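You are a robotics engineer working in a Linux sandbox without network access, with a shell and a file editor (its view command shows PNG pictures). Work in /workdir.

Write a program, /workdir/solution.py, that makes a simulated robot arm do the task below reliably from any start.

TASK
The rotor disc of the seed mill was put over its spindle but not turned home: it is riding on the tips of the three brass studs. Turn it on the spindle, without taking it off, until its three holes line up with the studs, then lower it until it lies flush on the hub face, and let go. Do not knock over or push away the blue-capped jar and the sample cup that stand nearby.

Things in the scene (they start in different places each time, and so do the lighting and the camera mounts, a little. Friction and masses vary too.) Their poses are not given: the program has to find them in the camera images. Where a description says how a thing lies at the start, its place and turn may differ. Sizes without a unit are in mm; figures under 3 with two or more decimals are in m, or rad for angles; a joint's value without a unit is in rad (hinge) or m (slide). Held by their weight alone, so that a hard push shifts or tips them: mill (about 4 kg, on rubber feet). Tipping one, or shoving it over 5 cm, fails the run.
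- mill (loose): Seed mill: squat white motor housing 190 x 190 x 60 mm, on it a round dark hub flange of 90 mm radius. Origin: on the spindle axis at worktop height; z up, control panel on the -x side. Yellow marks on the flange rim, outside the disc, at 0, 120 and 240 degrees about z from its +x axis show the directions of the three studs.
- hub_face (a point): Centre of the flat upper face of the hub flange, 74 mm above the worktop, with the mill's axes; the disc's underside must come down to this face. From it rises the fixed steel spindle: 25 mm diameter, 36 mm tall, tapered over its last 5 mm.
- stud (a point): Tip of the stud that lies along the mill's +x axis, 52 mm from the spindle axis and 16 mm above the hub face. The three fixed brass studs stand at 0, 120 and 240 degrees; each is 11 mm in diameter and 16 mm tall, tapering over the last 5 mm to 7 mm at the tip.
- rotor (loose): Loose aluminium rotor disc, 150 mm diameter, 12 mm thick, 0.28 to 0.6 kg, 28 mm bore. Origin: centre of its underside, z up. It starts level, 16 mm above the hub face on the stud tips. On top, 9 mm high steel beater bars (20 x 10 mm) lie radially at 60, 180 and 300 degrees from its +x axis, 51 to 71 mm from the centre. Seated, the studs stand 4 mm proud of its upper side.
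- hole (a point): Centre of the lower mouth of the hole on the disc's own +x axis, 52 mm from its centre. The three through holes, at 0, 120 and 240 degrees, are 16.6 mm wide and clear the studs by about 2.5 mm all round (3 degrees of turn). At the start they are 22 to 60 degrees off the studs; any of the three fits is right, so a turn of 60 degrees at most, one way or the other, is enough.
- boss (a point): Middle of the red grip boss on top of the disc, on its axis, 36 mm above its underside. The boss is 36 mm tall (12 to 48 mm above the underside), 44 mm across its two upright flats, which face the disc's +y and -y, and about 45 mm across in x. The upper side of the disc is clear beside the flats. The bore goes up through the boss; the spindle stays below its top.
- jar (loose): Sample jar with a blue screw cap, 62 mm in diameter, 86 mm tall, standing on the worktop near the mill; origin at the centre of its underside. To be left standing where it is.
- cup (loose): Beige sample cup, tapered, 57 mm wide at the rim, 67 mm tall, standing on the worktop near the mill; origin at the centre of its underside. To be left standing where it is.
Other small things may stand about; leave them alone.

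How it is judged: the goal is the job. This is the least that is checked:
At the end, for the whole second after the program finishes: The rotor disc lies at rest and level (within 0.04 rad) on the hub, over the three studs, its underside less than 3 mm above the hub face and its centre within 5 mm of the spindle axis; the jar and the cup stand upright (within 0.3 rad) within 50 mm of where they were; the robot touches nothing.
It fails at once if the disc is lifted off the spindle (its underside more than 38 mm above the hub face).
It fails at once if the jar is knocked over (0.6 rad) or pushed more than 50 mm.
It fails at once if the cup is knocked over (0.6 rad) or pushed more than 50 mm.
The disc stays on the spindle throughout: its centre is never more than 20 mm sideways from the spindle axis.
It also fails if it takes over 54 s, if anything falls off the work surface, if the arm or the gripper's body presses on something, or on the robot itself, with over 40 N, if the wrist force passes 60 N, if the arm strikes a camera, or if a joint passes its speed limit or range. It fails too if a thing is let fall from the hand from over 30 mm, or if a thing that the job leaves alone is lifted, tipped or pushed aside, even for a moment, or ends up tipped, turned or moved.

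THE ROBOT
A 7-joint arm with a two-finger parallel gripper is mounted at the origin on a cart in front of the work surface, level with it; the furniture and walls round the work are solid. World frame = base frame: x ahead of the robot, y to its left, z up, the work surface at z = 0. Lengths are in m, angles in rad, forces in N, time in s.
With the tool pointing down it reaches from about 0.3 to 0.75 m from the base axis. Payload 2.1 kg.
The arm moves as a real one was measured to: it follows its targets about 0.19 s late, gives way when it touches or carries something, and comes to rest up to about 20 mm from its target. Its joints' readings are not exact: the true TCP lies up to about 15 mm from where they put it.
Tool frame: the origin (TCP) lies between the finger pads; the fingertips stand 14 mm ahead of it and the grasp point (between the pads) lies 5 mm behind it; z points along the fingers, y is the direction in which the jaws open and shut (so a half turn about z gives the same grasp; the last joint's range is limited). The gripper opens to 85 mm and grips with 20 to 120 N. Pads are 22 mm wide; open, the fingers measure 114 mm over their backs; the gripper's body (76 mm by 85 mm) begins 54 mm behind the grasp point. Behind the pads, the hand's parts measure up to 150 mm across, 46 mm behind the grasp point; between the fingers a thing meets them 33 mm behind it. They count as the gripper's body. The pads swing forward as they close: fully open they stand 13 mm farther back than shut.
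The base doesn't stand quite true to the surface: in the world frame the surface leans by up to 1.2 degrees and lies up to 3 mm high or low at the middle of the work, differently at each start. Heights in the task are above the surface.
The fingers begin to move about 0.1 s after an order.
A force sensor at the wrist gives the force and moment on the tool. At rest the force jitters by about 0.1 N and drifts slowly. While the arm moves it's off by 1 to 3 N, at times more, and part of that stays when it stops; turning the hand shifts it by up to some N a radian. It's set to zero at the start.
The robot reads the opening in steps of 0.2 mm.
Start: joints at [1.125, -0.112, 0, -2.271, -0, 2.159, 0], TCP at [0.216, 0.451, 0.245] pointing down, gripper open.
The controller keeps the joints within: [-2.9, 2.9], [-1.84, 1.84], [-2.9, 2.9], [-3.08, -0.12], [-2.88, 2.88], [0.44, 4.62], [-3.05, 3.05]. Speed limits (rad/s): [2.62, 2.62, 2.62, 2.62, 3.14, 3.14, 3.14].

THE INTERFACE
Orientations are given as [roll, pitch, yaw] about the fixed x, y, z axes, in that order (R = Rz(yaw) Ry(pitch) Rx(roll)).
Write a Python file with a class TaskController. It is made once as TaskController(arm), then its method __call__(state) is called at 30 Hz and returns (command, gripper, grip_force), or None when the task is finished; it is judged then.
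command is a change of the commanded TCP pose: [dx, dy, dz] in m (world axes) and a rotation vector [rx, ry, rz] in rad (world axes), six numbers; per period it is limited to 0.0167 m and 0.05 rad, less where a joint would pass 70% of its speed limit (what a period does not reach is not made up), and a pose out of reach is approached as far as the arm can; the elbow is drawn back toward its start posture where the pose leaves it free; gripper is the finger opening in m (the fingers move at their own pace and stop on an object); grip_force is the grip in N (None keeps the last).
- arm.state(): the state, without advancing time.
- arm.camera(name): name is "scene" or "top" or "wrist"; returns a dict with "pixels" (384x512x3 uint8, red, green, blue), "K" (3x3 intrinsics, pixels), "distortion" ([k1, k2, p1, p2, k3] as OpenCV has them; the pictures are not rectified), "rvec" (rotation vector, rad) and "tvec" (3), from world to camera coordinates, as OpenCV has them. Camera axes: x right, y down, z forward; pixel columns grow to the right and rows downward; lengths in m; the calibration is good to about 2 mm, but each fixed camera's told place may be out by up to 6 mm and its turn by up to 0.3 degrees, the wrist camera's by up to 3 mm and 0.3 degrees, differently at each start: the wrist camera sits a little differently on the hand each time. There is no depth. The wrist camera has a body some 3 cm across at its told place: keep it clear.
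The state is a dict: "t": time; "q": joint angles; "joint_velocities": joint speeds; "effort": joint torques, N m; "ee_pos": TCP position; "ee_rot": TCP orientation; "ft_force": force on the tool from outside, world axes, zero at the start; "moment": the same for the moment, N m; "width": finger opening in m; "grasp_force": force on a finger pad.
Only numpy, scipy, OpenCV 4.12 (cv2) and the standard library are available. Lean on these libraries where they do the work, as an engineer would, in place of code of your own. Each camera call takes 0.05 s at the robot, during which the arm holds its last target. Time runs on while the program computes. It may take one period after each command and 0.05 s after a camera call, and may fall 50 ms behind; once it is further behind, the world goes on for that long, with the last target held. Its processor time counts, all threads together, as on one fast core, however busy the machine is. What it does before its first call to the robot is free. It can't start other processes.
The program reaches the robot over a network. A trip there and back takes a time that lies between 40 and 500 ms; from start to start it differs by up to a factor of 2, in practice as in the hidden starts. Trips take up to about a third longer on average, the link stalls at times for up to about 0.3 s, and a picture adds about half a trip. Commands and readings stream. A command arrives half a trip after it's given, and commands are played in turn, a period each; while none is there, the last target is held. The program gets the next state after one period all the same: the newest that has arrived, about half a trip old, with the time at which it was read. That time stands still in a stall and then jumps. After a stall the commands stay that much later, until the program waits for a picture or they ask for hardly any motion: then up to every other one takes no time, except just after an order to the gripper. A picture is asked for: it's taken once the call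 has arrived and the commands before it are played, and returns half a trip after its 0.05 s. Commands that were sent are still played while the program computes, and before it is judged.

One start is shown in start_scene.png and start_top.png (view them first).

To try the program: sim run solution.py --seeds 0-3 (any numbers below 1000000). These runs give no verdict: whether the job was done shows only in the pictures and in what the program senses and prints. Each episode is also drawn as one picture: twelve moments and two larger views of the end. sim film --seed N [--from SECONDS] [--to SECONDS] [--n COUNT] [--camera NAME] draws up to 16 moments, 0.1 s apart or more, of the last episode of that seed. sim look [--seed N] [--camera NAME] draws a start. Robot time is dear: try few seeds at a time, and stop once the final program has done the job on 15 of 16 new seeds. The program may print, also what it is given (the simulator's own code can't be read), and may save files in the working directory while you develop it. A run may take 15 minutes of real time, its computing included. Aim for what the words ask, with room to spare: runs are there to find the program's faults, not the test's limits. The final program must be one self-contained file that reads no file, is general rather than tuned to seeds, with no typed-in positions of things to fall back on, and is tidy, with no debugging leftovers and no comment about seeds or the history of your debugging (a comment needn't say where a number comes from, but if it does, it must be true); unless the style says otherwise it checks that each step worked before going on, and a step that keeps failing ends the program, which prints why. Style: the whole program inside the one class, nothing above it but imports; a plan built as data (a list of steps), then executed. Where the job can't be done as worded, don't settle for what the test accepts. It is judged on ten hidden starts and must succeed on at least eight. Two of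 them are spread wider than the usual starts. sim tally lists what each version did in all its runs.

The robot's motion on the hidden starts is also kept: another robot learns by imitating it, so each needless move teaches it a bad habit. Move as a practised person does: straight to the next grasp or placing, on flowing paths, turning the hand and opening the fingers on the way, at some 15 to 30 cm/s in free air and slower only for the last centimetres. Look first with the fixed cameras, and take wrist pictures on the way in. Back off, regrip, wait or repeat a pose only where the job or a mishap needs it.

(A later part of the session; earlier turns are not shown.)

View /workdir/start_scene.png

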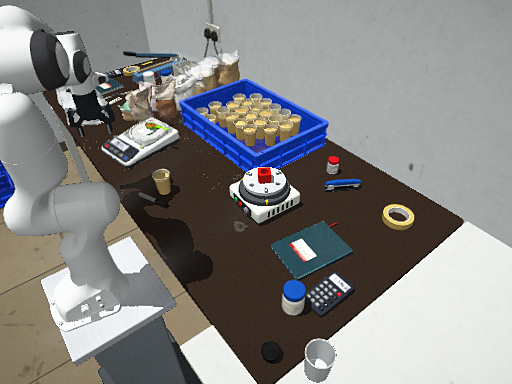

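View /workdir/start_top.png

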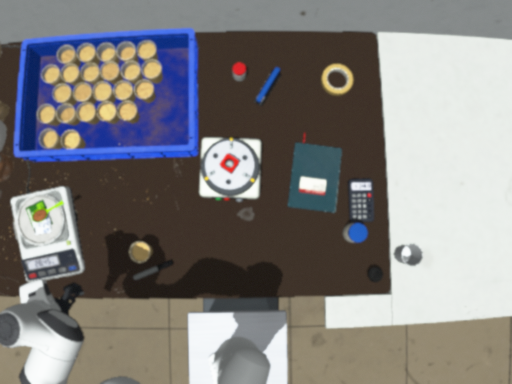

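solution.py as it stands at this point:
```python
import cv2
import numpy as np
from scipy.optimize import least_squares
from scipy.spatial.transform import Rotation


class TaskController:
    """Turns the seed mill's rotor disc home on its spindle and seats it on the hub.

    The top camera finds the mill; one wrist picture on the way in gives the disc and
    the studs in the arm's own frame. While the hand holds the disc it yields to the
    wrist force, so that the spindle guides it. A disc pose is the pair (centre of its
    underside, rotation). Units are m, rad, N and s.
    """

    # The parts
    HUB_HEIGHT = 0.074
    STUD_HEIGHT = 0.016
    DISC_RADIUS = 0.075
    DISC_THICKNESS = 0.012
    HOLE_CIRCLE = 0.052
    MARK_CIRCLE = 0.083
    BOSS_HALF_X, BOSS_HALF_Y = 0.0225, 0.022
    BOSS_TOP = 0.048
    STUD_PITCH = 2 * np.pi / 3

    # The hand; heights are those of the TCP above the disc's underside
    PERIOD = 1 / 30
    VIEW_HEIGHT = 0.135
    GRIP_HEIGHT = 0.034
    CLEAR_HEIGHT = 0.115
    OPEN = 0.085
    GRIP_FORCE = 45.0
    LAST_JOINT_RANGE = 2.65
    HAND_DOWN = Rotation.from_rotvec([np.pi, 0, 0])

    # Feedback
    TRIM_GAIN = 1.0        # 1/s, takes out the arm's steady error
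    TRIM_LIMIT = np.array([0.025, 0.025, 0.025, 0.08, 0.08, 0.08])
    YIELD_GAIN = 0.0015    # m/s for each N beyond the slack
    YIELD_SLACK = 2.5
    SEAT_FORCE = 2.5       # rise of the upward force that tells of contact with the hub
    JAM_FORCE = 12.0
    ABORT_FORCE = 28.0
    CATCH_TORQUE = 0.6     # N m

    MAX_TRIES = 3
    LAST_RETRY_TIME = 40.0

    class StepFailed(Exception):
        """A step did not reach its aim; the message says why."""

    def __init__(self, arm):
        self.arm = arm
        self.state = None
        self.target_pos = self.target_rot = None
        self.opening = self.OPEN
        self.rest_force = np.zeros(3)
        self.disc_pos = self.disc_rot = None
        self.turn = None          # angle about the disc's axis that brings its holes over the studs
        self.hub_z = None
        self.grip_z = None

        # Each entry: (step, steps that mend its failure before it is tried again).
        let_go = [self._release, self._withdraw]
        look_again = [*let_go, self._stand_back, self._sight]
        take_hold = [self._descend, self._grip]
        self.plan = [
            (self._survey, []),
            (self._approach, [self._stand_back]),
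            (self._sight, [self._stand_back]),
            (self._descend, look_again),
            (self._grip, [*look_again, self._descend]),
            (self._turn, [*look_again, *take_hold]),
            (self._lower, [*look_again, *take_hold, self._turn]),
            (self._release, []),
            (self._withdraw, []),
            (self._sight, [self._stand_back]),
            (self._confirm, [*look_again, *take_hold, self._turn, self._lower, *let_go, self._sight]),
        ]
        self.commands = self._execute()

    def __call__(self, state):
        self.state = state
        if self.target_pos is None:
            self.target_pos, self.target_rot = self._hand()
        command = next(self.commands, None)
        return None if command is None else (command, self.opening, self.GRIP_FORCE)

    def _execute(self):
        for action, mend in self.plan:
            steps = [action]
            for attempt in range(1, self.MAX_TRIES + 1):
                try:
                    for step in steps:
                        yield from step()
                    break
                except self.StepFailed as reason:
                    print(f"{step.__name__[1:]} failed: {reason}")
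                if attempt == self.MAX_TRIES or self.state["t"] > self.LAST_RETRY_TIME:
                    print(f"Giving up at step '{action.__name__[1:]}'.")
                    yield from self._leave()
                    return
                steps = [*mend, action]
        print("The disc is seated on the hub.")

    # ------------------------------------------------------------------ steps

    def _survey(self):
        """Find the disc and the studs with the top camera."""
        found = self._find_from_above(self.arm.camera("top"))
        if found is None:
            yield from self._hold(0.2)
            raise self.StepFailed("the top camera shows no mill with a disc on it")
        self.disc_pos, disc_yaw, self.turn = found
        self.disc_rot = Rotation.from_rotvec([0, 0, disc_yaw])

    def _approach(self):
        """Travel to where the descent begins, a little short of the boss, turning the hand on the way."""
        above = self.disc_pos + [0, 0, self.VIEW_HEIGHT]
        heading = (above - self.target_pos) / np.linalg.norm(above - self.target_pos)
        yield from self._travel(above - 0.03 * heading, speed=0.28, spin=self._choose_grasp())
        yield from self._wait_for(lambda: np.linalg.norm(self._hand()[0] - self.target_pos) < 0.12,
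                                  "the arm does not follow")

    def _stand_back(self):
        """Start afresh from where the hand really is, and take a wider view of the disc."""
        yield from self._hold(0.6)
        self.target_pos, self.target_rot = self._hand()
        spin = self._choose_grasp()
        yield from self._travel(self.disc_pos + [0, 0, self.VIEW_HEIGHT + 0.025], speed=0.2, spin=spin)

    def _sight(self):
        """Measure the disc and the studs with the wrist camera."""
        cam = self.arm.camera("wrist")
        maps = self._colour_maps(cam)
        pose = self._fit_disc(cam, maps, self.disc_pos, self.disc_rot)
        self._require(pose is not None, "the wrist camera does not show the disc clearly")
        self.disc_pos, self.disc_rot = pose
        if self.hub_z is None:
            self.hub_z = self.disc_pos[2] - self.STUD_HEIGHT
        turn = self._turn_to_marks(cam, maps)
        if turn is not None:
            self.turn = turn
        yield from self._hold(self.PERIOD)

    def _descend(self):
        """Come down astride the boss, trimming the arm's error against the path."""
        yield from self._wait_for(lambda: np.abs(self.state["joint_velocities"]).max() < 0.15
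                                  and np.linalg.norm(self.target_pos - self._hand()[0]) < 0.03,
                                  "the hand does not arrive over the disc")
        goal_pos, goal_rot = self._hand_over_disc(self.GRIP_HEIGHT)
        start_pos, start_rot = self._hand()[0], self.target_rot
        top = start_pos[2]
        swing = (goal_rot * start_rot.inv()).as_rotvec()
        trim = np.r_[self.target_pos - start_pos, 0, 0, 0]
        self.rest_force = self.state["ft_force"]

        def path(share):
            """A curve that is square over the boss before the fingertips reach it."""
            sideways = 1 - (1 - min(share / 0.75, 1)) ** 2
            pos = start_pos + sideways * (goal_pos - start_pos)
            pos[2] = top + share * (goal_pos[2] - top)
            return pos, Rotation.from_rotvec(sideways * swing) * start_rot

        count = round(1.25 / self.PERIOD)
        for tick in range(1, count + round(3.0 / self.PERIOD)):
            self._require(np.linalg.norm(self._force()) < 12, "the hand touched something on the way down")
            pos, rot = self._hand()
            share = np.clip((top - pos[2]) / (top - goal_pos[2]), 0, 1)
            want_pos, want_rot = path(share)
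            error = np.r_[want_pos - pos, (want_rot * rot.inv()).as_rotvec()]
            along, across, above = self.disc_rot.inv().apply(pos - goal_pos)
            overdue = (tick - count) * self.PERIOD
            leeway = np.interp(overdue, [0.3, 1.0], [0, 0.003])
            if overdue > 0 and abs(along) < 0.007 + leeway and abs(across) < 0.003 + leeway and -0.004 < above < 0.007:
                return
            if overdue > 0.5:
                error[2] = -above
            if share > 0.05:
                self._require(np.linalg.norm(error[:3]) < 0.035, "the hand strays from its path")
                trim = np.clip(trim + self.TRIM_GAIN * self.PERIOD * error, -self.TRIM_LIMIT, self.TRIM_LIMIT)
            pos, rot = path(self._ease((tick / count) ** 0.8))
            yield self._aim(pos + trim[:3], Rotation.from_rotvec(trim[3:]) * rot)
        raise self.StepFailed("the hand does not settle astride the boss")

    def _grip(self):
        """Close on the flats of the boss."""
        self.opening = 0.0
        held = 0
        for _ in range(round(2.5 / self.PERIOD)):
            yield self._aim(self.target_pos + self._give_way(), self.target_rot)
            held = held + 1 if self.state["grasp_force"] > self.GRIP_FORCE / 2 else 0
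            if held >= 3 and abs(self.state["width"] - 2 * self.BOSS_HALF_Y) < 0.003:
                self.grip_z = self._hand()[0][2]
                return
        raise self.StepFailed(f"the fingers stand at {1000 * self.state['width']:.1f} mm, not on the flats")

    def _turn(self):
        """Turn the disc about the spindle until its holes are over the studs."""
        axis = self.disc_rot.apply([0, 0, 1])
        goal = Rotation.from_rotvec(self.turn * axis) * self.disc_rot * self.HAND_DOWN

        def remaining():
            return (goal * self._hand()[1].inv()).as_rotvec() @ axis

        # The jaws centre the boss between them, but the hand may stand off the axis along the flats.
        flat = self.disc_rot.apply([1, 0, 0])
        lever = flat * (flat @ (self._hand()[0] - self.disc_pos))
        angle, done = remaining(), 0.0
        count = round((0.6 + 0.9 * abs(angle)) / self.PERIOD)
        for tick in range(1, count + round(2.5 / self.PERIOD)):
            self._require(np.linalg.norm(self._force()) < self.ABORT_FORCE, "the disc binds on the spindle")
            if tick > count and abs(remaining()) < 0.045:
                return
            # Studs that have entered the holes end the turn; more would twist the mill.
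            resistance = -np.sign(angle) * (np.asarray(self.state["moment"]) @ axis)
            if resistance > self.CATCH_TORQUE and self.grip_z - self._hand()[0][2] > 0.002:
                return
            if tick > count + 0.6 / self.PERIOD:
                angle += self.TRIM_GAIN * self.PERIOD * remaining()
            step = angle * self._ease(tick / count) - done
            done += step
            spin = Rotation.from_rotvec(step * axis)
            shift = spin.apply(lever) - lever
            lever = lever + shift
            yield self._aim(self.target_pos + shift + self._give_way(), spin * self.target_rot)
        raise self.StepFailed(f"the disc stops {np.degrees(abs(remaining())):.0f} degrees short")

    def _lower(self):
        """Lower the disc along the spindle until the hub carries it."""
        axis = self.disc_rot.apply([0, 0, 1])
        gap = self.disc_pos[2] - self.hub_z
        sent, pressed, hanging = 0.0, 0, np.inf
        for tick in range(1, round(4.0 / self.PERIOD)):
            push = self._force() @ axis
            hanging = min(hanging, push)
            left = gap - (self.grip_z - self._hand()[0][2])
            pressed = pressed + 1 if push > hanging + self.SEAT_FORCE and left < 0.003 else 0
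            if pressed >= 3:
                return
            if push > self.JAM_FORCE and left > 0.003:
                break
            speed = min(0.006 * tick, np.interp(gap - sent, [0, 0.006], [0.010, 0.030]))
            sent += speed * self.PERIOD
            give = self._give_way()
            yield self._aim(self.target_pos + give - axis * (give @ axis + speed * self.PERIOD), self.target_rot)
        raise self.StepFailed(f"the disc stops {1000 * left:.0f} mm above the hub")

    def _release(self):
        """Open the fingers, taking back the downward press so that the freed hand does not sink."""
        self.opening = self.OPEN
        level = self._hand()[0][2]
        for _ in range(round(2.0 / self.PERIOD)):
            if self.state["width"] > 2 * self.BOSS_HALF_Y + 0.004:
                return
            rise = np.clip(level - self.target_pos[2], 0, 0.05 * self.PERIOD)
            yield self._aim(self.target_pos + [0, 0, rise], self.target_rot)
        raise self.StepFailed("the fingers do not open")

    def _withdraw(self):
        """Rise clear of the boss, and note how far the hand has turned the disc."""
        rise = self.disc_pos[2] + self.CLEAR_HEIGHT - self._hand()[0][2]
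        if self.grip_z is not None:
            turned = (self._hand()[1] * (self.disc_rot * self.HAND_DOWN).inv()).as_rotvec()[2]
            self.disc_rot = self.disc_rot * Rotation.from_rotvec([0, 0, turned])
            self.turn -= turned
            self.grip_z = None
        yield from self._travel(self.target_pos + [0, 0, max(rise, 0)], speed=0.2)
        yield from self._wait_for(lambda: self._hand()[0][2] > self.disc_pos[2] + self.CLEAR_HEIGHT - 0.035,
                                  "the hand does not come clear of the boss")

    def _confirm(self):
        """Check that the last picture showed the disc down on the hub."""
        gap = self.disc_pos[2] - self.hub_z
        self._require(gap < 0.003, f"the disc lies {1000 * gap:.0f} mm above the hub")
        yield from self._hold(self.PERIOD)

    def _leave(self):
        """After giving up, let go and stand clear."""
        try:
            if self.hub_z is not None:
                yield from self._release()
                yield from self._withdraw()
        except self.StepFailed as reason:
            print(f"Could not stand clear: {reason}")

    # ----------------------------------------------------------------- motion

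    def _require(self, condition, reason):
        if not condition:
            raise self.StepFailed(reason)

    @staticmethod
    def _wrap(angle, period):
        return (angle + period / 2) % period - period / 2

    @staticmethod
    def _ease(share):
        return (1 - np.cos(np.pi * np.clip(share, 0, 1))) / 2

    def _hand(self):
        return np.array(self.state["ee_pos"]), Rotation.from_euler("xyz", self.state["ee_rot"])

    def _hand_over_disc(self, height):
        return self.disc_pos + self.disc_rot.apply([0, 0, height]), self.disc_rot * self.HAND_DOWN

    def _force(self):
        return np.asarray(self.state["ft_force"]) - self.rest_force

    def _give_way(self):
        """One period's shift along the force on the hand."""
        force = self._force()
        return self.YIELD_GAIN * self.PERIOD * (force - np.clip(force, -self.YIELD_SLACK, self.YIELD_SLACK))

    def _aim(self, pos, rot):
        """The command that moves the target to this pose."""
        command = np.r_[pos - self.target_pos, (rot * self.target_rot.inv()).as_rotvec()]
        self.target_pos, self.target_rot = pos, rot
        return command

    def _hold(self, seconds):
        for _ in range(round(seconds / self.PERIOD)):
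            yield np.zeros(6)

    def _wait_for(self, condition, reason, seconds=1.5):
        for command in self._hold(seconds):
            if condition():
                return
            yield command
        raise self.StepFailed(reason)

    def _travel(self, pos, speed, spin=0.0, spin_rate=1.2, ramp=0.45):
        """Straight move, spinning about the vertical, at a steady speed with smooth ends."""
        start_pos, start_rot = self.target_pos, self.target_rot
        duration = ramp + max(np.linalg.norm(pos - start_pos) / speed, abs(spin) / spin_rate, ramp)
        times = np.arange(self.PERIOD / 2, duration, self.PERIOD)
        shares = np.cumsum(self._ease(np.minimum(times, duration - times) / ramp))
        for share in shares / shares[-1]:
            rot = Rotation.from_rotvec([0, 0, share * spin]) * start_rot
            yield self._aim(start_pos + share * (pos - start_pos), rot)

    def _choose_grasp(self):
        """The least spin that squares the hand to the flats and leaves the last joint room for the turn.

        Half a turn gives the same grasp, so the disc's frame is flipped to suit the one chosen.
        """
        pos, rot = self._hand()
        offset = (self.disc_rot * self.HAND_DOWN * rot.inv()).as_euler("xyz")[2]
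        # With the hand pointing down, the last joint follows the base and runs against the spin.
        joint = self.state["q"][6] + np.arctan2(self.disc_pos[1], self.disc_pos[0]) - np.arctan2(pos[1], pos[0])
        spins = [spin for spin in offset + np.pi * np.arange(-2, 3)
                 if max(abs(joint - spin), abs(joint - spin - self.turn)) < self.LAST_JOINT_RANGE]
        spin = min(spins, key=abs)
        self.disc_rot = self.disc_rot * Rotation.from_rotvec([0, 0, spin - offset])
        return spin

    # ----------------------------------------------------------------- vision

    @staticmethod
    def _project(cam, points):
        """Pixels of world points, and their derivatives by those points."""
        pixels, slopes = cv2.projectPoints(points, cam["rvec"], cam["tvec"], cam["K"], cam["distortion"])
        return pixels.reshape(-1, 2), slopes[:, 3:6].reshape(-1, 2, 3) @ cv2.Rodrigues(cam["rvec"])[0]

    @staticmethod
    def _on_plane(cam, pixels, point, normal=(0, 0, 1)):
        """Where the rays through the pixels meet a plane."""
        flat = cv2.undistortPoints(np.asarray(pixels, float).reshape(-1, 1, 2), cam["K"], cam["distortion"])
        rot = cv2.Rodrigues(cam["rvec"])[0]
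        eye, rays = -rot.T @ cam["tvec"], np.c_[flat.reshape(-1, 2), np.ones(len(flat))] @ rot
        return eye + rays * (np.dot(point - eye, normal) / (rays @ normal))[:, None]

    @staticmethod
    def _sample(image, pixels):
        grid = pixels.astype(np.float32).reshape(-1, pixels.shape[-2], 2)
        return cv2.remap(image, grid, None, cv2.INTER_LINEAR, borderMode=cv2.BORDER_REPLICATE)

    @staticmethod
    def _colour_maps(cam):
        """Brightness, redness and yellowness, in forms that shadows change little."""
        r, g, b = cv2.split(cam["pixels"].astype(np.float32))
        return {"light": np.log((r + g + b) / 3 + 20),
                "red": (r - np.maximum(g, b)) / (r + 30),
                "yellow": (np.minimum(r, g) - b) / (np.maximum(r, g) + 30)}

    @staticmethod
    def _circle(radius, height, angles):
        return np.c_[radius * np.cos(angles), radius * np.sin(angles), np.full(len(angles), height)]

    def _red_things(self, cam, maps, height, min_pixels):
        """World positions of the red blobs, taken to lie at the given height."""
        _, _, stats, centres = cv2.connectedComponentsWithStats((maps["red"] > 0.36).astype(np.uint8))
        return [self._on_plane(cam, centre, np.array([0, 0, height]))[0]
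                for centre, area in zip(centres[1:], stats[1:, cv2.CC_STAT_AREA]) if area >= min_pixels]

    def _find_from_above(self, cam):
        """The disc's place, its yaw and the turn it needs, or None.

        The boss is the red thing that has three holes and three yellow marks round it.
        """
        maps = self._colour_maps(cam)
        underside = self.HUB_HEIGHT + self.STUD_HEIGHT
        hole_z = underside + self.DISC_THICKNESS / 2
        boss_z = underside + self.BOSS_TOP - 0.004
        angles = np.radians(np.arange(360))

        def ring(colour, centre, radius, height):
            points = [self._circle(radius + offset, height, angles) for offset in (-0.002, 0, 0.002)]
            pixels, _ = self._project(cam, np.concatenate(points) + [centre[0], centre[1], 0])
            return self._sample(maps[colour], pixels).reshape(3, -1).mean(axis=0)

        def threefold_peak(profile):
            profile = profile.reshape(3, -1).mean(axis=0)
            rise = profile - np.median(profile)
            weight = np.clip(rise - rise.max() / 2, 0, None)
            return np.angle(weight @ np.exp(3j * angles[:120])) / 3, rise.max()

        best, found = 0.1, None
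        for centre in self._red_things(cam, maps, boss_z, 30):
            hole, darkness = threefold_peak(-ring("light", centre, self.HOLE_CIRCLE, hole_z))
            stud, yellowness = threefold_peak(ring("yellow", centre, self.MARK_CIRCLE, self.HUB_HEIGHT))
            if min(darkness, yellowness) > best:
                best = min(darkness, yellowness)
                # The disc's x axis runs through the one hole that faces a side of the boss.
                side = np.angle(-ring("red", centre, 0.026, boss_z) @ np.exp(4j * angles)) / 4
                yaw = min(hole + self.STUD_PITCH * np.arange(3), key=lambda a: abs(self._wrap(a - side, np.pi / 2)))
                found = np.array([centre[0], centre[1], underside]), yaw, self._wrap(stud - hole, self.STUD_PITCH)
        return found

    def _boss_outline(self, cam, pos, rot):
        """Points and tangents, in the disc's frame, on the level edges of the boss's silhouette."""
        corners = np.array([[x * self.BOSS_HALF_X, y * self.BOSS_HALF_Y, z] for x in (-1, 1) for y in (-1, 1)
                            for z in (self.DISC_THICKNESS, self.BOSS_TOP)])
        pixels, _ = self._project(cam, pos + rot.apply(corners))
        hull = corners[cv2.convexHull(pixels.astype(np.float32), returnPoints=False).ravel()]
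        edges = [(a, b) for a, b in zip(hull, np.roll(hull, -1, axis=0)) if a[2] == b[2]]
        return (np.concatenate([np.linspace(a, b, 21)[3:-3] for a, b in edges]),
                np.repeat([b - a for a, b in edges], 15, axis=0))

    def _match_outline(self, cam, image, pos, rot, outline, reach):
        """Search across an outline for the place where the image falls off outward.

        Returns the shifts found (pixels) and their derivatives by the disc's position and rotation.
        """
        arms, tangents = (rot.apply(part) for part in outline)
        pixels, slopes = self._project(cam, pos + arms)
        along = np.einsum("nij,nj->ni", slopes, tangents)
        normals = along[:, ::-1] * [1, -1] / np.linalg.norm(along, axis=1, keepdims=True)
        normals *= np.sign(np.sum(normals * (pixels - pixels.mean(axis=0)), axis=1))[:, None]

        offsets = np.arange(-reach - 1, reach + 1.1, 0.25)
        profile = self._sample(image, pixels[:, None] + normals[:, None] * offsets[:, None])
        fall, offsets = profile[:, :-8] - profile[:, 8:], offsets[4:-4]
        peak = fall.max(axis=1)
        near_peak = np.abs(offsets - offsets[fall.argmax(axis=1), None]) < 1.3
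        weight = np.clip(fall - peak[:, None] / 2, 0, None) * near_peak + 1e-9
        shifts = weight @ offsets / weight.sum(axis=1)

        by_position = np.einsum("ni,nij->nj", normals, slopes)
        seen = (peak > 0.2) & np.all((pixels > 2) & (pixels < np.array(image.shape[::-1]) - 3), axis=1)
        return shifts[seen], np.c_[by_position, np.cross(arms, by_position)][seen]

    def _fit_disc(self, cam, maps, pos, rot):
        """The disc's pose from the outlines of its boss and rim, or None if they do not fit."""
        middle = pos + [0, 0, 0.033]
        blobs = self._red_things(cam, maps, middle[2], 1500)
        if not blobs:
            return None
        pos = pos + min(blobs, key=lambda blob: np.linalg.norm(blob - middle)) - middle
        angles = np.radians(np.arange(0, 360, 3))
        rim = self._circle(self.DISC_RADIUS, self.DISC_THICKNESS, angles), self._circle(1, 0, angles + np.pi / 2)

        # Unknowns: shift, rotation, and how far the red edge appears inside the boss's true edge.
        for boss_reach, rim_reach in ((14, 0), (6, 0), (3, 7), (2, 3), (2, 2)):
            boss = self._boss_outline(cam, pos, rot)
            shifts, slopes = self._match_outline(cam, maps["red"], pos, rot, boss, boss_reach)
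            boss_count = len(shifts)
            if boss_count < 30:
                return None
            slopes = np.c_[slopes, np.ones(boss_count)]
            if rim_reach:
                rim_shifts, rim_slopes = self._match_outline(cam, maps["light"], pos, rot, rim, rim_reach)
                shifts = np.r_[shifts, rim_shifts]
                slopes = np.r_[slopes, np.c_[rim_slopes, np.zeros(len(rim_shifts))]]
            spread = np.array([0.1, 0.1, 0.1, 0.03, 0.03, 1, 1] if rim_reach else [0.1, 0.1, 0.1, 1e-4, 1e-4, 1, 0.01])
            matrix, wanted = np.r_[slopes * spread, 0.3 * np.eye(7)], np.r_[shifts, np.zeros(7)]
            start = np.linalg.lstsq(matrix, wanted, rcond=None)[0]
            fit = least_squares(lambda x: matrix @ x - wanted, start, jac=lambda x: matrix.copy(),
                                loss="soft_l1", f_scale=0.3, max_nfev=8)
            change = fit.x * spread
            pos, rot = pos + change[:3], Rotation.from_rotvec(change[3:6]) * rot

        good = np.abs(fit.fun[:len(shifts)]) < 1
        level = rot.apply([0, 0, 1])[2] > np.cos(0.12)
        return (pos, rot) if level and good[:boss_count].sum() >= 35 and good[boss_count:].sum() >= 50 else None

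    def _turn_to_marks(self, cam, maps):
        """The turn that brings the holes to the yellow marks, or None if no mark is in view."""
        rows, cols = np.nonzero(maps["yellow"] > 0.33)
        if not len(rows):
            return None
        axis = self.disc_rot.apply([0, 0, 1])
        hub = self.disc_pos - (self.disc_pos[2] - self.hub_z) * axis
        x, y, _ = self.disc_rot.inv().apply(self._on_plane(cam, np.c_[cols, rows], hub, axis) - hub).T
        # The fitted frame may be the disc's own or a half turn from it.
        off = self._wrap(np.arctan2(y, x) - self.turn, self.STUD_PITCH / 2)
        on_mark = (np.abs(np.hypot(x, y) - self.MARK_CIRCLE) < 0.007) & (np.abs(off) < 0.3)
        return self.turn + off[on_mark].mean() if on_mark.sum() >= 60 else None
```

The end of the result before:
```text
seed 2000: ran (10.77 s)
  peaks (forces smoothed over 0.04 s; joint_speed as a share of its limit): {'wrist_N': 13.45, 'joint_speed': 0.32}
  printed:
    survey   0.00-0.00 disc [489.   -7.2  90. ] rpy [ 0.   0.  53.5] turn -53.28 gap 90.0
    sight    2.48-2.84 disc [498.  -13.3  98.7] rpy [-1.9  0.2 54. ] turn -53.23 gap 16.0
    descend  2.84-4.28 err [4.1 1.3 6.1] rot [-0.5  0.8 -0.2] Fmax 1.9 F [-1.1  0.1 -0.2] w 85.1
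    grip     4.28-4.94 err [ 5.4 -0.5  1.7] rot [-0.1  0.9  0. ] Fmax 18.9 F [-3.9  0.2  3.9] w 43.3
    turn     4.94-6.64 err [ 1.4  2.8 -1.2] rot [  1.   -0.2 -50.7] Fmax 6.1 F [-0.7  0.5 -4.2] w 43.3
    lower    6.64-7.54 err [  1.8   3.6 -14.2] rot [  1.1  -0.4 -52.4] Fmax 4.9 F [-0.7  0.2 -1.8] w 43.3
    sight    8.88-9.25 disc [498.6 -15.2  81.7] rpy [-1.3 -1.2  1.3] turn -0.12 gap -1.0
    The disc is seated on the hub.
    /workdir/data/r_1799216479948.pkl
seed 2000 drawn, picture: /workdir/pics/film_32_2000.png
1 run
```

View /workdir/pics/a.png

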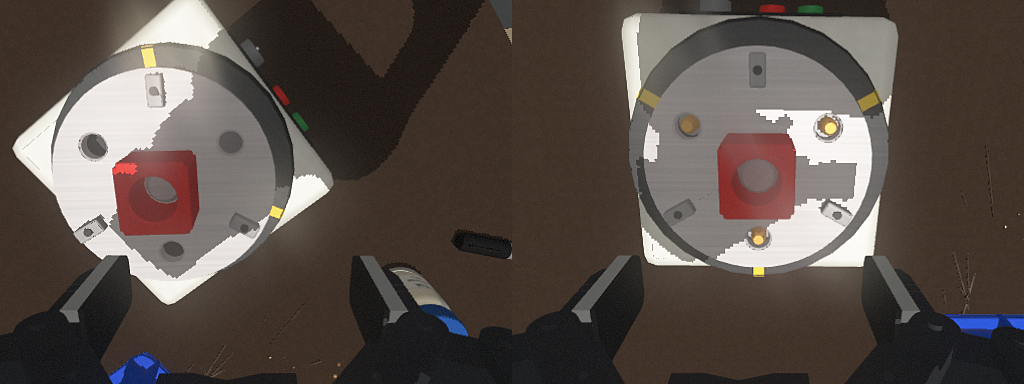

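```bash
cd /workdir; cat > dev/marg.py <<'E'
import sys,pickle,glob;sys.path.insert(0,'.');from solution import *
v=TaskController(None)
d=pickle.load(open(sorted(glob.glob('data/r_*'))[-1],'rb'));ims=[]
for n,i,c in d['pics'][1:]:
    m=v._colour_maps(c);r=m['red'];ims.append(np.vstack([np.clip(r*400,0,255),(r>.36)*255]).astype('u1'))
    print(c['pixels'][125:225:6,250].tolist());print(np.round(r[125:225:6,250],2))
cv2.imwrite('pics/a.png',np.hstack(ims))
E
python3 dev/marg.py
```

View /workdir/pics/a.png

```text
[[128, 123, 121], [124, 120, 119], [127, 123, 121], [129, 123, 120], [122, 119, 118], [123, 120, 118], [125, 119, 117], [127, 121, 118], [128, 123, 118], [126, 122, 119], [129, 123, 117], [128, 122, 119], [136, 128, 126], [133, 129, 123], [131, 126, 122], [134, 129, 127], [101, 97, 93]]
[0.03 0.03 0.03 0.04 0.02 0.02 0.04 0.04 0.03 0.03 0.04 0.04 0.05 0.02
 0.03 0.03 0.03]
[[139, 133, 131], [137, 133, 130], [127, 71, 68], [129, 74, 72], [144, 77, 75], [141, 75, 73], [123, 108, 105], [126, 108, 106], [121, 104, 101], [123, 106, 104], [121, 105, 105], [112, 92, 91], [130, 77, 74], [131, 77, 74], [147, 81, 77], [146, 81, 76], [142, 133, 128]]
[0.04 0.02 0.36 0.35 0.39 0.39 0.1  0.12 0.11 0.11 0.11 0.14 0.33 0.34
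 0.37 0.37 0.05]
```

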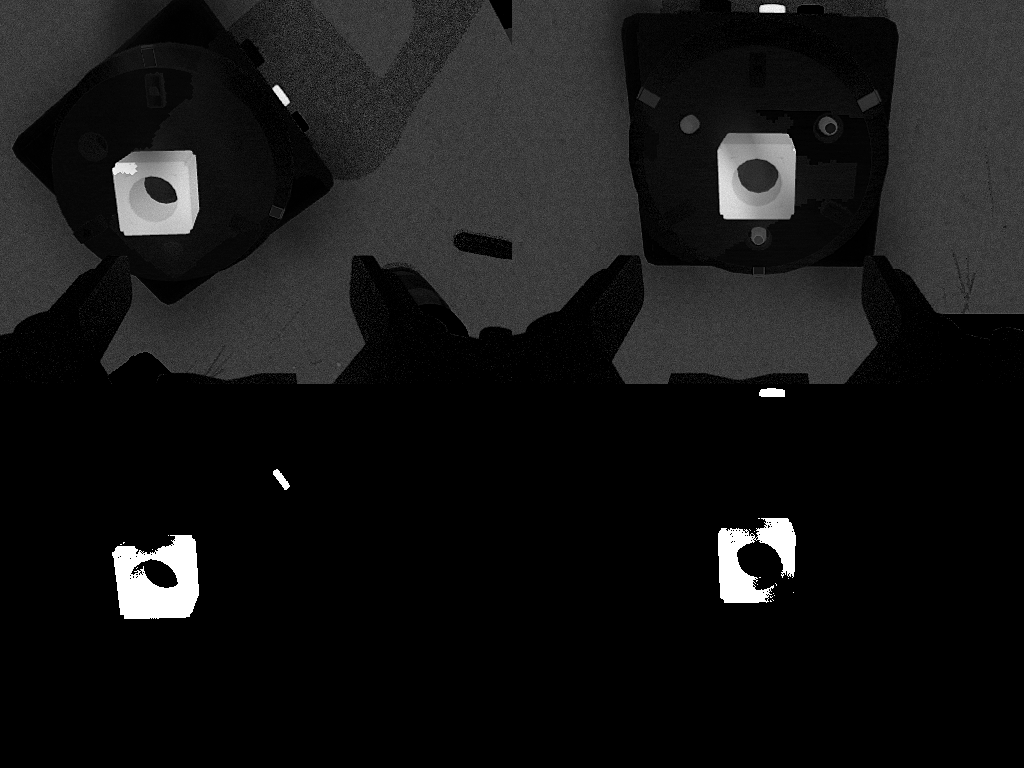

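```bash
cd /workdir; cp solution.py dev/prev.py; python3 - <<'E'
s=open('solution.py').read()
def rep(a,b):
    global s
    assert s.count(a)==1,a
    s=s.replace(a,b)
rep('(r - np.maximum(g, b)) / (r + 30)','np.maximum(r - g - np.abs(g - b), 0) / (r + 30)')
rep('''        """World positions of the red blobs, taken to lie at the given height."""
        _, _, stats, centres = cv2.connectedComponentsWithStats((maps["red"] > 0.36).astype(np.uint8))
        return [self._on_plane(cam, centre, np.array([0, 0, height]))[0]
                for centre, area in zip(centres[1:], stats[1:, cv2.CC_STAT_AREA]) if area >= min_pixels]
''','''        """World positions of the red blobs, pale or strong, taken to lie at the given height."""
        for level in (0.2, 0.35):
            _, _, stats, centres = cv2.connectedComponentsWithStats((maps["red"] > level).astype(np.uint8))
            for centre in centres[1:][stats[1:, cv2.CC_STAT_AREA] >= 40]:
                yield self._on_plane(cam, centre, np.array([0, 0, height]))[0]

    def _reddest_spot(self, cam, maps, near):
        """The boss-sized patch that is reddest, on the level plane within 5 cm of a point."""
        steps = np.arange(-0.074, 0.075, 0.002)
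        grid = near + np.stack([*np.meshgrid(steps, steps), np.zeros((len(steps), len(steps)))], axis=-1)
        pixels, _ = self._project(cam, grid.reshape(-1, 3))
        redness = np.minimum(self._sample(maps["red"], pixels).reshape(grid.shape[:2]), 0.25)
        inner = slice(12, -12), slice(12, -12)
        score = cv2.GaussianBlur(redness, (0, 0), 10, borderType=cv2.BORDER_CONSTANT)[inner]
        return grid[inner].reshape(-1, 3)[score.argmax()]
''')
rep("def _red_things(self, cam, maps, height, min_pixels)","def _red_things(self, cam, maps, height)")
rep("maps, boss_z, 30)","maps, boss_z)")
rep('''        blobs = self._red_things(cam, maps, middle[2], 1500)
        if not blobs:
            return None
        pos = pos + min(blobs, key=lambda blob: np.linalg.norm(blob - middle)) - middle
''','''        pos = pos + self._reddest_spot(cam, maps, middle) - middle
''')
rep("(peak > 0.2)","(peak > 0.1)")
rep('maps["yellow"] > 0.33','maps["yellow"] > 0.28')
rep("in forms that shadows change little","in forms that shadows and glare change little")
open('solution.py','w').write(s)
E
cat > dev/stress.py <<'E'
import sys,pickle,glob,time;sys.path[:0]=['.','dev'];import numpy as np,cv2,solution,prev
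from scipy.spatial.transform import Rotation
rng=np.random.default_rng(0)
def mod(c,veil,gain):
    c=dict(c);p=c['pixels'].astype('f4')*gain
    if veil: p=p+veil*(0.6+0.8*cv2.resize(rng.random((4,5)).astype('f4'),(512,384),interpolation=cv2.INTER_CUBIC))[...,None]
    c['pixels']=np.clip(p,0,255).astype('u1');return c
cases=[];tops=[];v=solution.TaskController(None)
for f in sorted(glob.glob('data/r_*'))[1:]:
    d=pickle.load(open(f,'rb'));p,yaw,turn=v._find_from_above(d['pics'][0][2]);tops.append(d['pics'][0][2])
    for k,(n,i,c) in enumerate(d['pics'][1:3]):
        if k and len(d['pics'])>3: continue
        cases.append((c,p,yaw+k*turn,turn*(1-k),.016*(1-k)))
for f in sorted(glob.glob('data/looks/*')):
    c=dict(tops[0]);c['pixels']=cv2.imread(f)[...,::-1].copy();tops.append(c)
def run(v,c,p,yaw,turn,h):
    m=v._colour_maps(c);r=v._fit_disc(c,m,p,Rotation.from_rotvec([0,0,yaw]))
    if r is None: return [np.nan]*7
    v.disc_pos,v.disc_rot=r;v.turn=turn;v.hub_z=r[0][2]-h;t=v._turn_to_marks(c,m)
    return [*r[0]*1e3,*r[1].as_euler('xyz',degrees=True),np.degrees(turn if t is None else t)]
def top(v,c):
    r=v._find_from_above(c);return [np.nan]*4 if r is None else [*r[0][:2]*1e3,np.degrees(r[1]),np.degrees(r[2])%120]
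np.set_printoptions(precision=2,suppress=True,linewidth=200)
o=prev.TaskController(None)
ref=np.array([run(o,*c) for c in cases]);tref=np.array([top(o,c) for c in tops]);print(len(cases),len(tops))
for veil,gain in ((0,1),(40,1),(80,.9),(110,.7),(0,.5),(0,1.5),(20,[1.12,1,.82]),(20,[.85,1,1.15])):
    for name,w in (('old',o),('new',v)):
        t=time.process_time();a=np.array([run(w,mod(c[0],veil,np.array(gain)),*c[1:]) for c in cases]);t=(time.process_time()-t)/len(cases)
        b=np.array([top(w,mod(c,veil,np.array(gain))) for c in tops])
        print(veil,gain,name,'wrist fail',np.isnan(a[:,0]).sum(),np.nanmax(np.r_[abs(a-ref),np.zeros((1,7))],0),'%.3f'%t,'top fail',np.isnan(b[:,0]).sum(),np.nanmax(np.r_[abs(b-tref),np.zeros((1,4))],0))
E
OMP_NUM_THREADS=1 python3 dev/stress.py
```

```text
34 58
0 1 old wrist fail 0 [0. 0. 0. 0. 0. 0. 0.] 0.048 top fail 0 [0. 0. 0. 0.]
0 1 new wrist fail 0 [0.03 0.02 0.05 0.05 0.1  0.14 0.17] 0.045 top fail 0 [1.44 1.17 0.12 0.12]
40 1 old wrist fail 3 [0.07 0.08 0.27 0.11 0.1  0.13 0.1 ] 0.052 top fail 0 [5.61 2.21 0.47 0.77]
40 1 new wrist fail 0 [0.07 0.1  0.13 0.09 0.09 0.14 0.12] 0.037 top fail 0 [1.92 1.29 0.15 0.44]
80 0.9 old wrist fail 13 [0.14 0.17 0.24 0.11 0.09 0.07 0.86] 0.031 top fail 26 [7.35 5.34 1.91 2.73]
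80 0.9 new wrist fail 0 [0.12 0.17 0.47 0.29 0.24 0.14 0.24] 0.039 top fail 3 [4.62 1.15 1.03 1.22]
110 0.7 old wrist fail 28 [0.07 0.09 0.17 0.06 0.15 0.04 0.91] 0.021 top fail 34 [6.6  3.12 0.19 0.48]
110 0.7 new wrist fail 0 [0.15 0.33 0.44 0.33 0.31 0.17 1.66] 0.037 top fail 9 [2.64 3.75 0.3  0.68]
0 0.5 old wrist fail 2 [0.04 0.01 0.05 0.18 0.15 0.13 0.09] 0.049 top fail 0 [0.86 1.42 0.17 0.37]
0 0.5 new wrist fail 0 [0.04 0.03 0.07 0.07 0.06 0.16 0.16] 0.037 top fail 0 [1.53 1.29 0.1  0.2 ]
0 1.5 old wrist fail 0 [0.26 0.4  0.6  0.33 0.32 0.17 0.3 ] 0.037 top fail 3 [339.42 222.63  81.28  58.14]
0 1.5 new wrist fail 0 [0.24 0.37 0.53 0.27 0.22 0.19 0.19] 0.048 top fail 0 [219.96 200.9   97.44  75.43]
20 [1.12, 1, 0.82] old wrist fail 0 [0.04 0.05 0.13 0.13 0.13 0.18 0.14] 0.070 top fail 0 [1.01 1.4  0.18 0.4 ]
20 [1.12, 1, 0.82] new wrist fail 0 [0.04 0.04 0.07 0.08 0.06 0.14 0.25] 0.048 top fail 0 [1.46 1.65 0.14 0.38]
20 [0.85, 1, 1.15] old wrist fail 3 [0.04 0.05 0.13 0.15 0.12 0.14 0.2 ] 0.038 top fail 3 [5.97 3.97 0.55 0.44]
20 [0.85, 1, 1.15] new wrist fail 0 [0.1  0.06 0.26 0.61 0.45 0.2  0.2 ] 0.041 top fail 0 [1.78 0.9  0.13 0.44]
```

```bash
cd /workdir; cat > dev/m2.py <<'E'
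import pickle,glob,numpy as np,cv2
src=open('solution.py').read().replace("            if min(darkness, yellowness) > best:","            LOG.append((*centre[:2],darkness,yellowness,np.median(ring('light', centre, self.HOLE_CIRCLE, hole_z))))\n            if min(darkness, yellowness) > best:")
LOG=[];g={'LOG':LOG};exec(src,g);v=g['TaskController'](None)
tops=[pickle.load(open(f,'rb'))['pics'][0][2] for f in sorted(glob.glob('data/r_*'))]
for f in sorted(glob.glob('data/looks/*')):
    c=dict(tops[0]);c['pixels']=cv2.imread(f)[...,::-1].copy();tops.append(c)
P=[v._find_from_above(c)[0] for c in tops]
np.set_printoptions(precision=2,suppress=True)
for gain in (1,1.5):
    T=[];F=[]
    for c,p in zip(tops,P):
        LOG.clear();c=dict(c);c['pixels']=np.clip(c['pixels']*float(gain),0,255).astype('u1');v._find_from_above(c)
        for l in LOG:(T if np.hypot(l[0]-p[0],l[1]-p[1])<.02 else F).append(l)
    T=np.array(T);F=np.array(F);print('true min',T[:,2:].min(0));print(F[np.argsort(-F[:,2:4].min(1))[:6]])
E
python3 dev/m2.py
```

```text
true min [0.42 0.34 5.29]
[[ 0.85 -0.29  0.29  0.14  4.41]
 [ 0.85 -0.29  0.29  0.14  4.41]
 [ 0.82 -0.31  0.27  0.14  4.5 ]
 [ 0.81 -0.32  0.2   0.13  4.36]
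 [ 0.8  -0.28  0.17  0.13  4.36]
 [ 0.8  -0.25  0.13  0.14  4.3 ]]
true min [0.05 0.15 5.62]
[[ 0.85 -0.29  0.32  0.16  4.73]
 [ 0.85 -0.29  0.32  0.16  4.73]
 [ 0.82 -0.31  0.3   0.16  4.82]
 [ 0.8  -0.28  0.19  0.16  4.68]
 [ 0.84 -0.25  0.15  0.16  4.65]
 [ 0.81 -0.32  0.22  0.15  4.67]]
```

```bash
cd /workdir; sed -i 's/best, found = 0.1, None/best, found = 0.16, None/' solution.py; awk 'length>120' solution.py; sim run solution.py --seeds 3000-3007 | grep -v printed
```

```text
seed 3000: ran (11.1 s, 0.12 s of it while the program computed)
  peaks (forces smoothed over 0.04 s; joint_speed as a share of its limit): {'wrist_N': 7.81, 'joint_speed': 0.24}
    The disc is seated on the hub.
seed 3001: ran (11.29 s, 0.12 s of it while the program computed)
  peaks (forces smoothed over 0.04 s; joint_speed as a share of its limit): {'wrist_N': 9.0, 'joint_speed': 0.3}
    The disc is seated on the hub.
seed 3002: ran (12.43 s)
  peaks (forces smoothed over 0.04 s; joint_speed as a share of its limit): {'wrist_N': 12.53, 'joint_speed': 0.29}
    The disc is seated on the hub.
seed 3003: ran (12.01 s, 0.08 s of it while the program computed)
  peaks (forces smoothed over 0.04 s; joint_speed as a share of its limit): {'wrist_N': 17.38, 'joint_speed': 0.32}
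    The disc is seated on the hub.
seed 3004: ran (11.82 s, 0.13 s of it while the program computed)
  peaks (forces smoothed over 0.04 s; joint_speed as a share of its limit): {'wrist_N': 11.3, 'joint_speed': 0.26}
    The disc is seated on the hub.
seed 3005: ran (12.2 s)
  peaks (forces smoothed over 0.04 s; joint_speed as a share of its limit): {'wrist_N': 4.7, 'joint_speed': 0.32}
    The disc is seated on the hub.
seed 3006: ran (11.94 s, 0.07 s of it while the program computed)
  peaks (forces smoothed over 0.04 s; joint_speed as a share of its limit): {'wrist_N': 19.18, 'joint_speed': 0.28}
    The disc is seated on the hub.
seed 3007: ran (11.22 s)
  peaks (forces smoothed over 0.04 s; joint_speed as a share of its limit): {'wrist_N': 4.82, 'joint_speed': 0.23}
    The disc is seated on the hub.
seed 3000 drawn, picture: /workdir/pics/film_40_3000.png
seed 3001 drawn, picture: /workdir/pics/film_40_3001.png
seed 3002 drawn, picture: /workdir/pics/film_40_3002.png
seed 3003 drawn, picture: /workdir/pics/film_40_3003.png
seed 3004 drawn, picture: /workdir/pics/film_40_3004.png
seed 3005 drawn, picture: /workdir/pics/film_40_3005.png
seed 3006 drawn, picture: /workdir/pics/film_40_3006.png
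seed 3007 drawn, picture: /workdir/pics/film_40_3007.png
8 run
```

```bash
cd /workdir; sim run solution.py --seeds 3008-3015 | grep -v -e printed -e drawn; python3 -c "
import cv2,glob,numpy as np
fs=sorted(glob.glob('pics/film_*_30[01]?.png'),key=lambda f:f[-8:]);print(len(fs))
im=[cv2.imread(f) for f in fs]
w=[cv2.resize(i[675:,:600],(480,360),interpolation=cv2.INTER_AREA) for i in im]
cv2.imwrite('pics/a.png',np.vstack([np.hstack(w[i:i+4]) for i in range(0,16,4)]))
w=[np.hstack([i[50:225,100:300],i[500:675,1000:1200]]) for i in im]
cv2.imwrite('pics/b.png',np.vstack([np.hstack(w[i:i+4]) for i in range(0,16,4)]))"; sim tally | tail -20
```

View /workdir/pics/a.png

View /workdir/pics/b.png

```text
seed 3008: ran (11.98 s)
  peaks (forces smoothed over 0.04 s; joint_speed as a share of its limit): {'wrist_N': 9.39, 'joint_speed': 0.32}
    The disc is seated on the hub.
seed 3009: ran (11.81 s)
  peaks (forces smoothed over 0.04 s; joint_speed as a share of its limit): {'wrist_N': 5.45, 'joint_speed': 0.33}
    The disc is seated on the hub.
seed 3010: ran (11.34 s)
  peaks (forces smoothed over 0.04 s; joint_speed as a share of its limit): {'wrist_N': 14.66, 'joint_speed': 0.24}
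    The disc is seated on the hub.
seed 3011: ran (11.72 s, 0.12 s of it while the program computed)
  peaks (forces smoothed over 0.04 s; joint_speed as a share of its limit): {'wrist_N': 13.94, 'joint_speed': 0.29}
    The disc is seated on the hub.
seed 3012: ran (12.72 s)
  peaks (forces smoothed over 0.04 s; joint_speed as a share of its limit): {'wrist_N': 9.42, 'joint_speed': 0.3}
    The disc is seated on the hub.
seed 3013: ran (13.37 s)
  peaks (forces smoothed over 0.04 s; joint_speed as a share of its limit): {'wrist_N': 13.03, 'joint_speed': 0.28}
    sight failed: the wrist camera does not show the disc clearly
    The disc is seated on the hub.
seed 3014: ran (12.15 s)
  peaks (forces smoothed over 0.04 s; joint_speed as a share of its limit): {'wrist_N': 15.3, 'joint_speed': 0.27}
    The disc is seated on the hub.
seed 3015: ran (12.81 s)
  peaks (forces smoothed over 0.04 s; joint_speed as a share of its limit): {'wrist_N': 14.23, 'joint_speed': 0.31}
    The disc is seated on the hub.
8 run
16
version 1, dev/probe0.py: 2 runs, on seeds 0-1; peak wrist force 0 N, highest fall 0 mm, largest shift of a thing to be left alone 0 mm
version 2, dev/probe1.py: 3 runs, on seeds 0-2; peak wrist force 1 N, highest fall 0 mm, largest shift of a thing to be left alone 0 mm
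version 3, dev/logged.py: 1 runs, on seeds 0; peak wrist force 6 N, highest fall 0 mm, largest shift of a thing to be left alone 0 mm
version 4, dev/logged.py: 1 runs, on seeds 0; peak wrist force 7 N, highest fall 0 mm, largest shift of a thing to be left alone 0 mm
version 5, dev/logged.py: 4 runs, on seeds 1-4; peak wrist force 16 N, highest fall 0 mm, largest shift of a thing to be left alone 0 mm
version 6, dev/logged.py: 6 runs, on seeds 4-9; peak wrist force 17 N, highest fall 0 mm, largest shift of a thing to be left alone 0 mm
version 7, dev/faulty.py: 1 runs, on seeds 9; peak wrist force 15 N, highest fall 4 mm, largest shift of a thing to be left alone 0 mm
version 8, dev/logged.py: 4 runs, on seeds 111,122,126,128; peak wrist force 16 N, highest fall 0 mm, largest shift of a thing to be left alone 0 mm
version 9, dev/faulty.py: 1 runs, on seeds 9; peak wrist force 16 N, highest fall 3 mm, largest shift of a thing to be left alone 0 mm
version 10, solution.py: 8 runs, on seeds 2000-2007; peak wrist force 14 N, highest fall 0 mm, largest shift of a thing to be left alone 0 mm
version 11, dev/logged.py: 1 runs, on seeds 2000; peak wrist force 13 N, highest fall 0 mm, largest shift of a thing to be left alone 0 mm
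version 12, solution.py as it stands: 16 runs, on seeds 3000-3015; peak wrist force 19 N, highest fall 0 mm, largest shift of a thing to be left alone 0 mm
```

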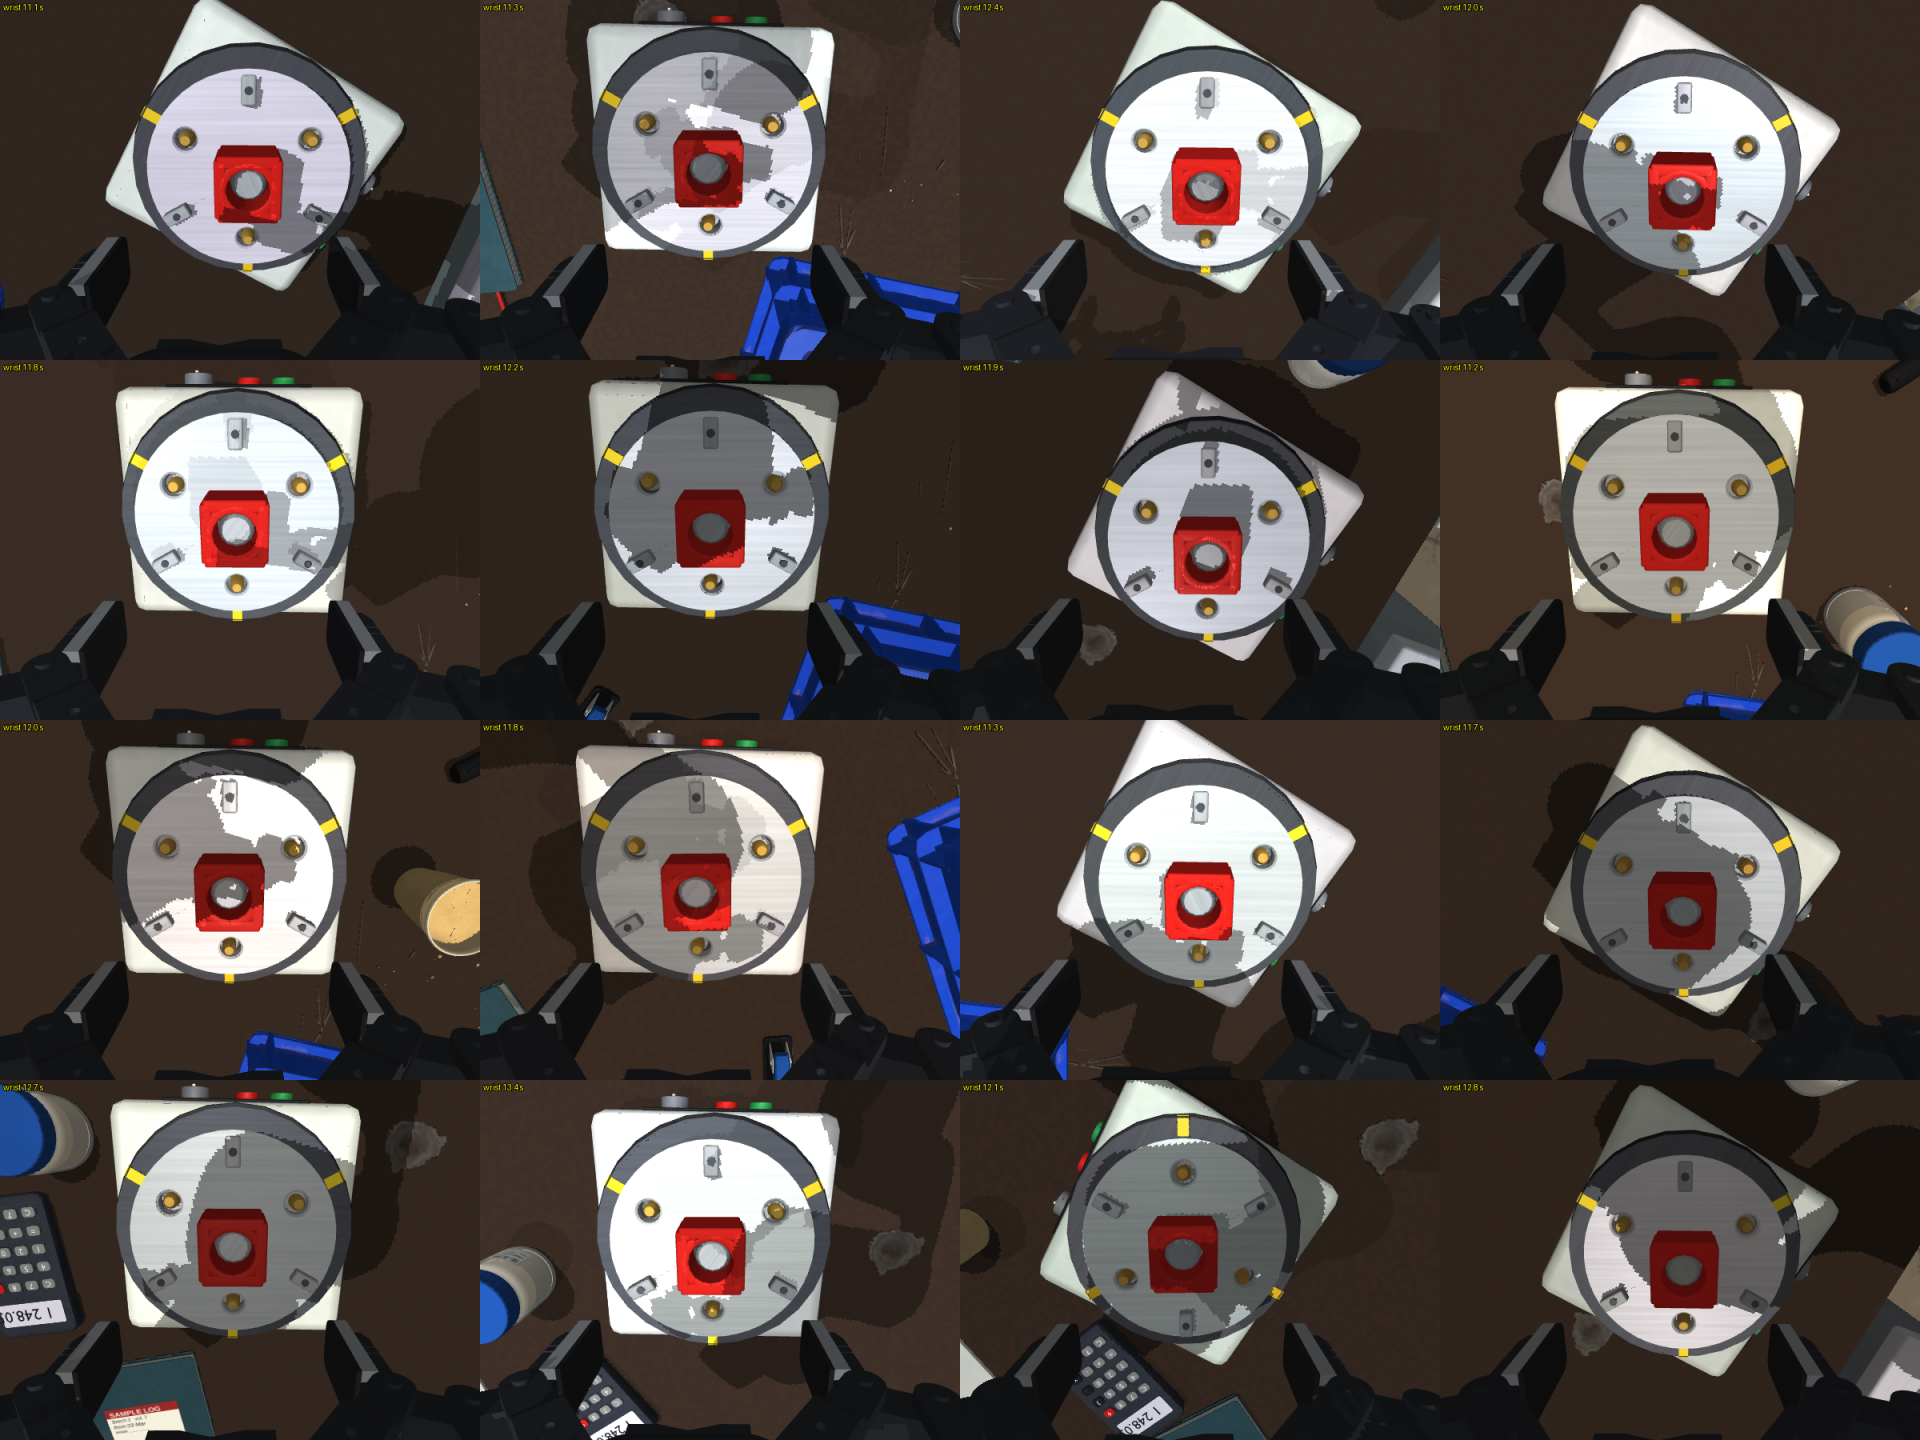

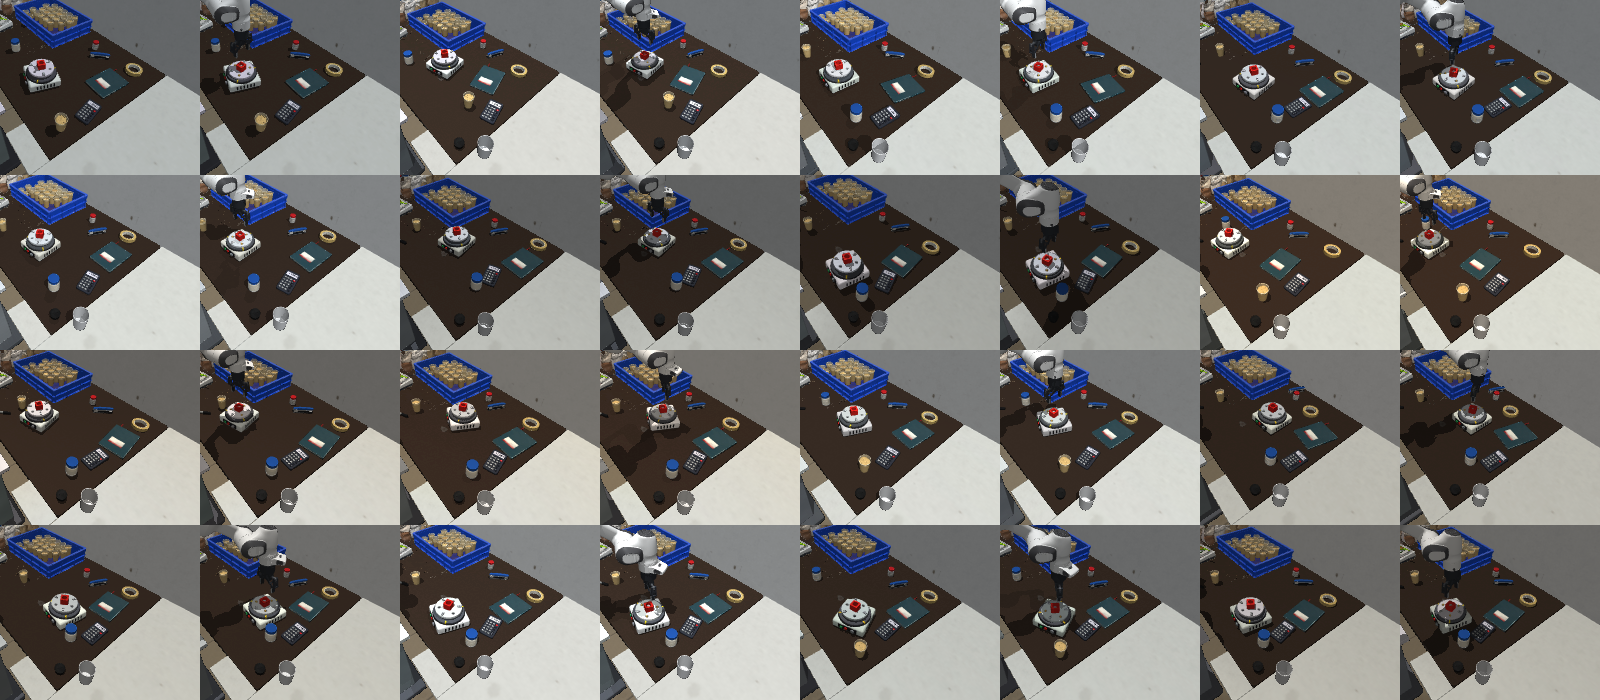

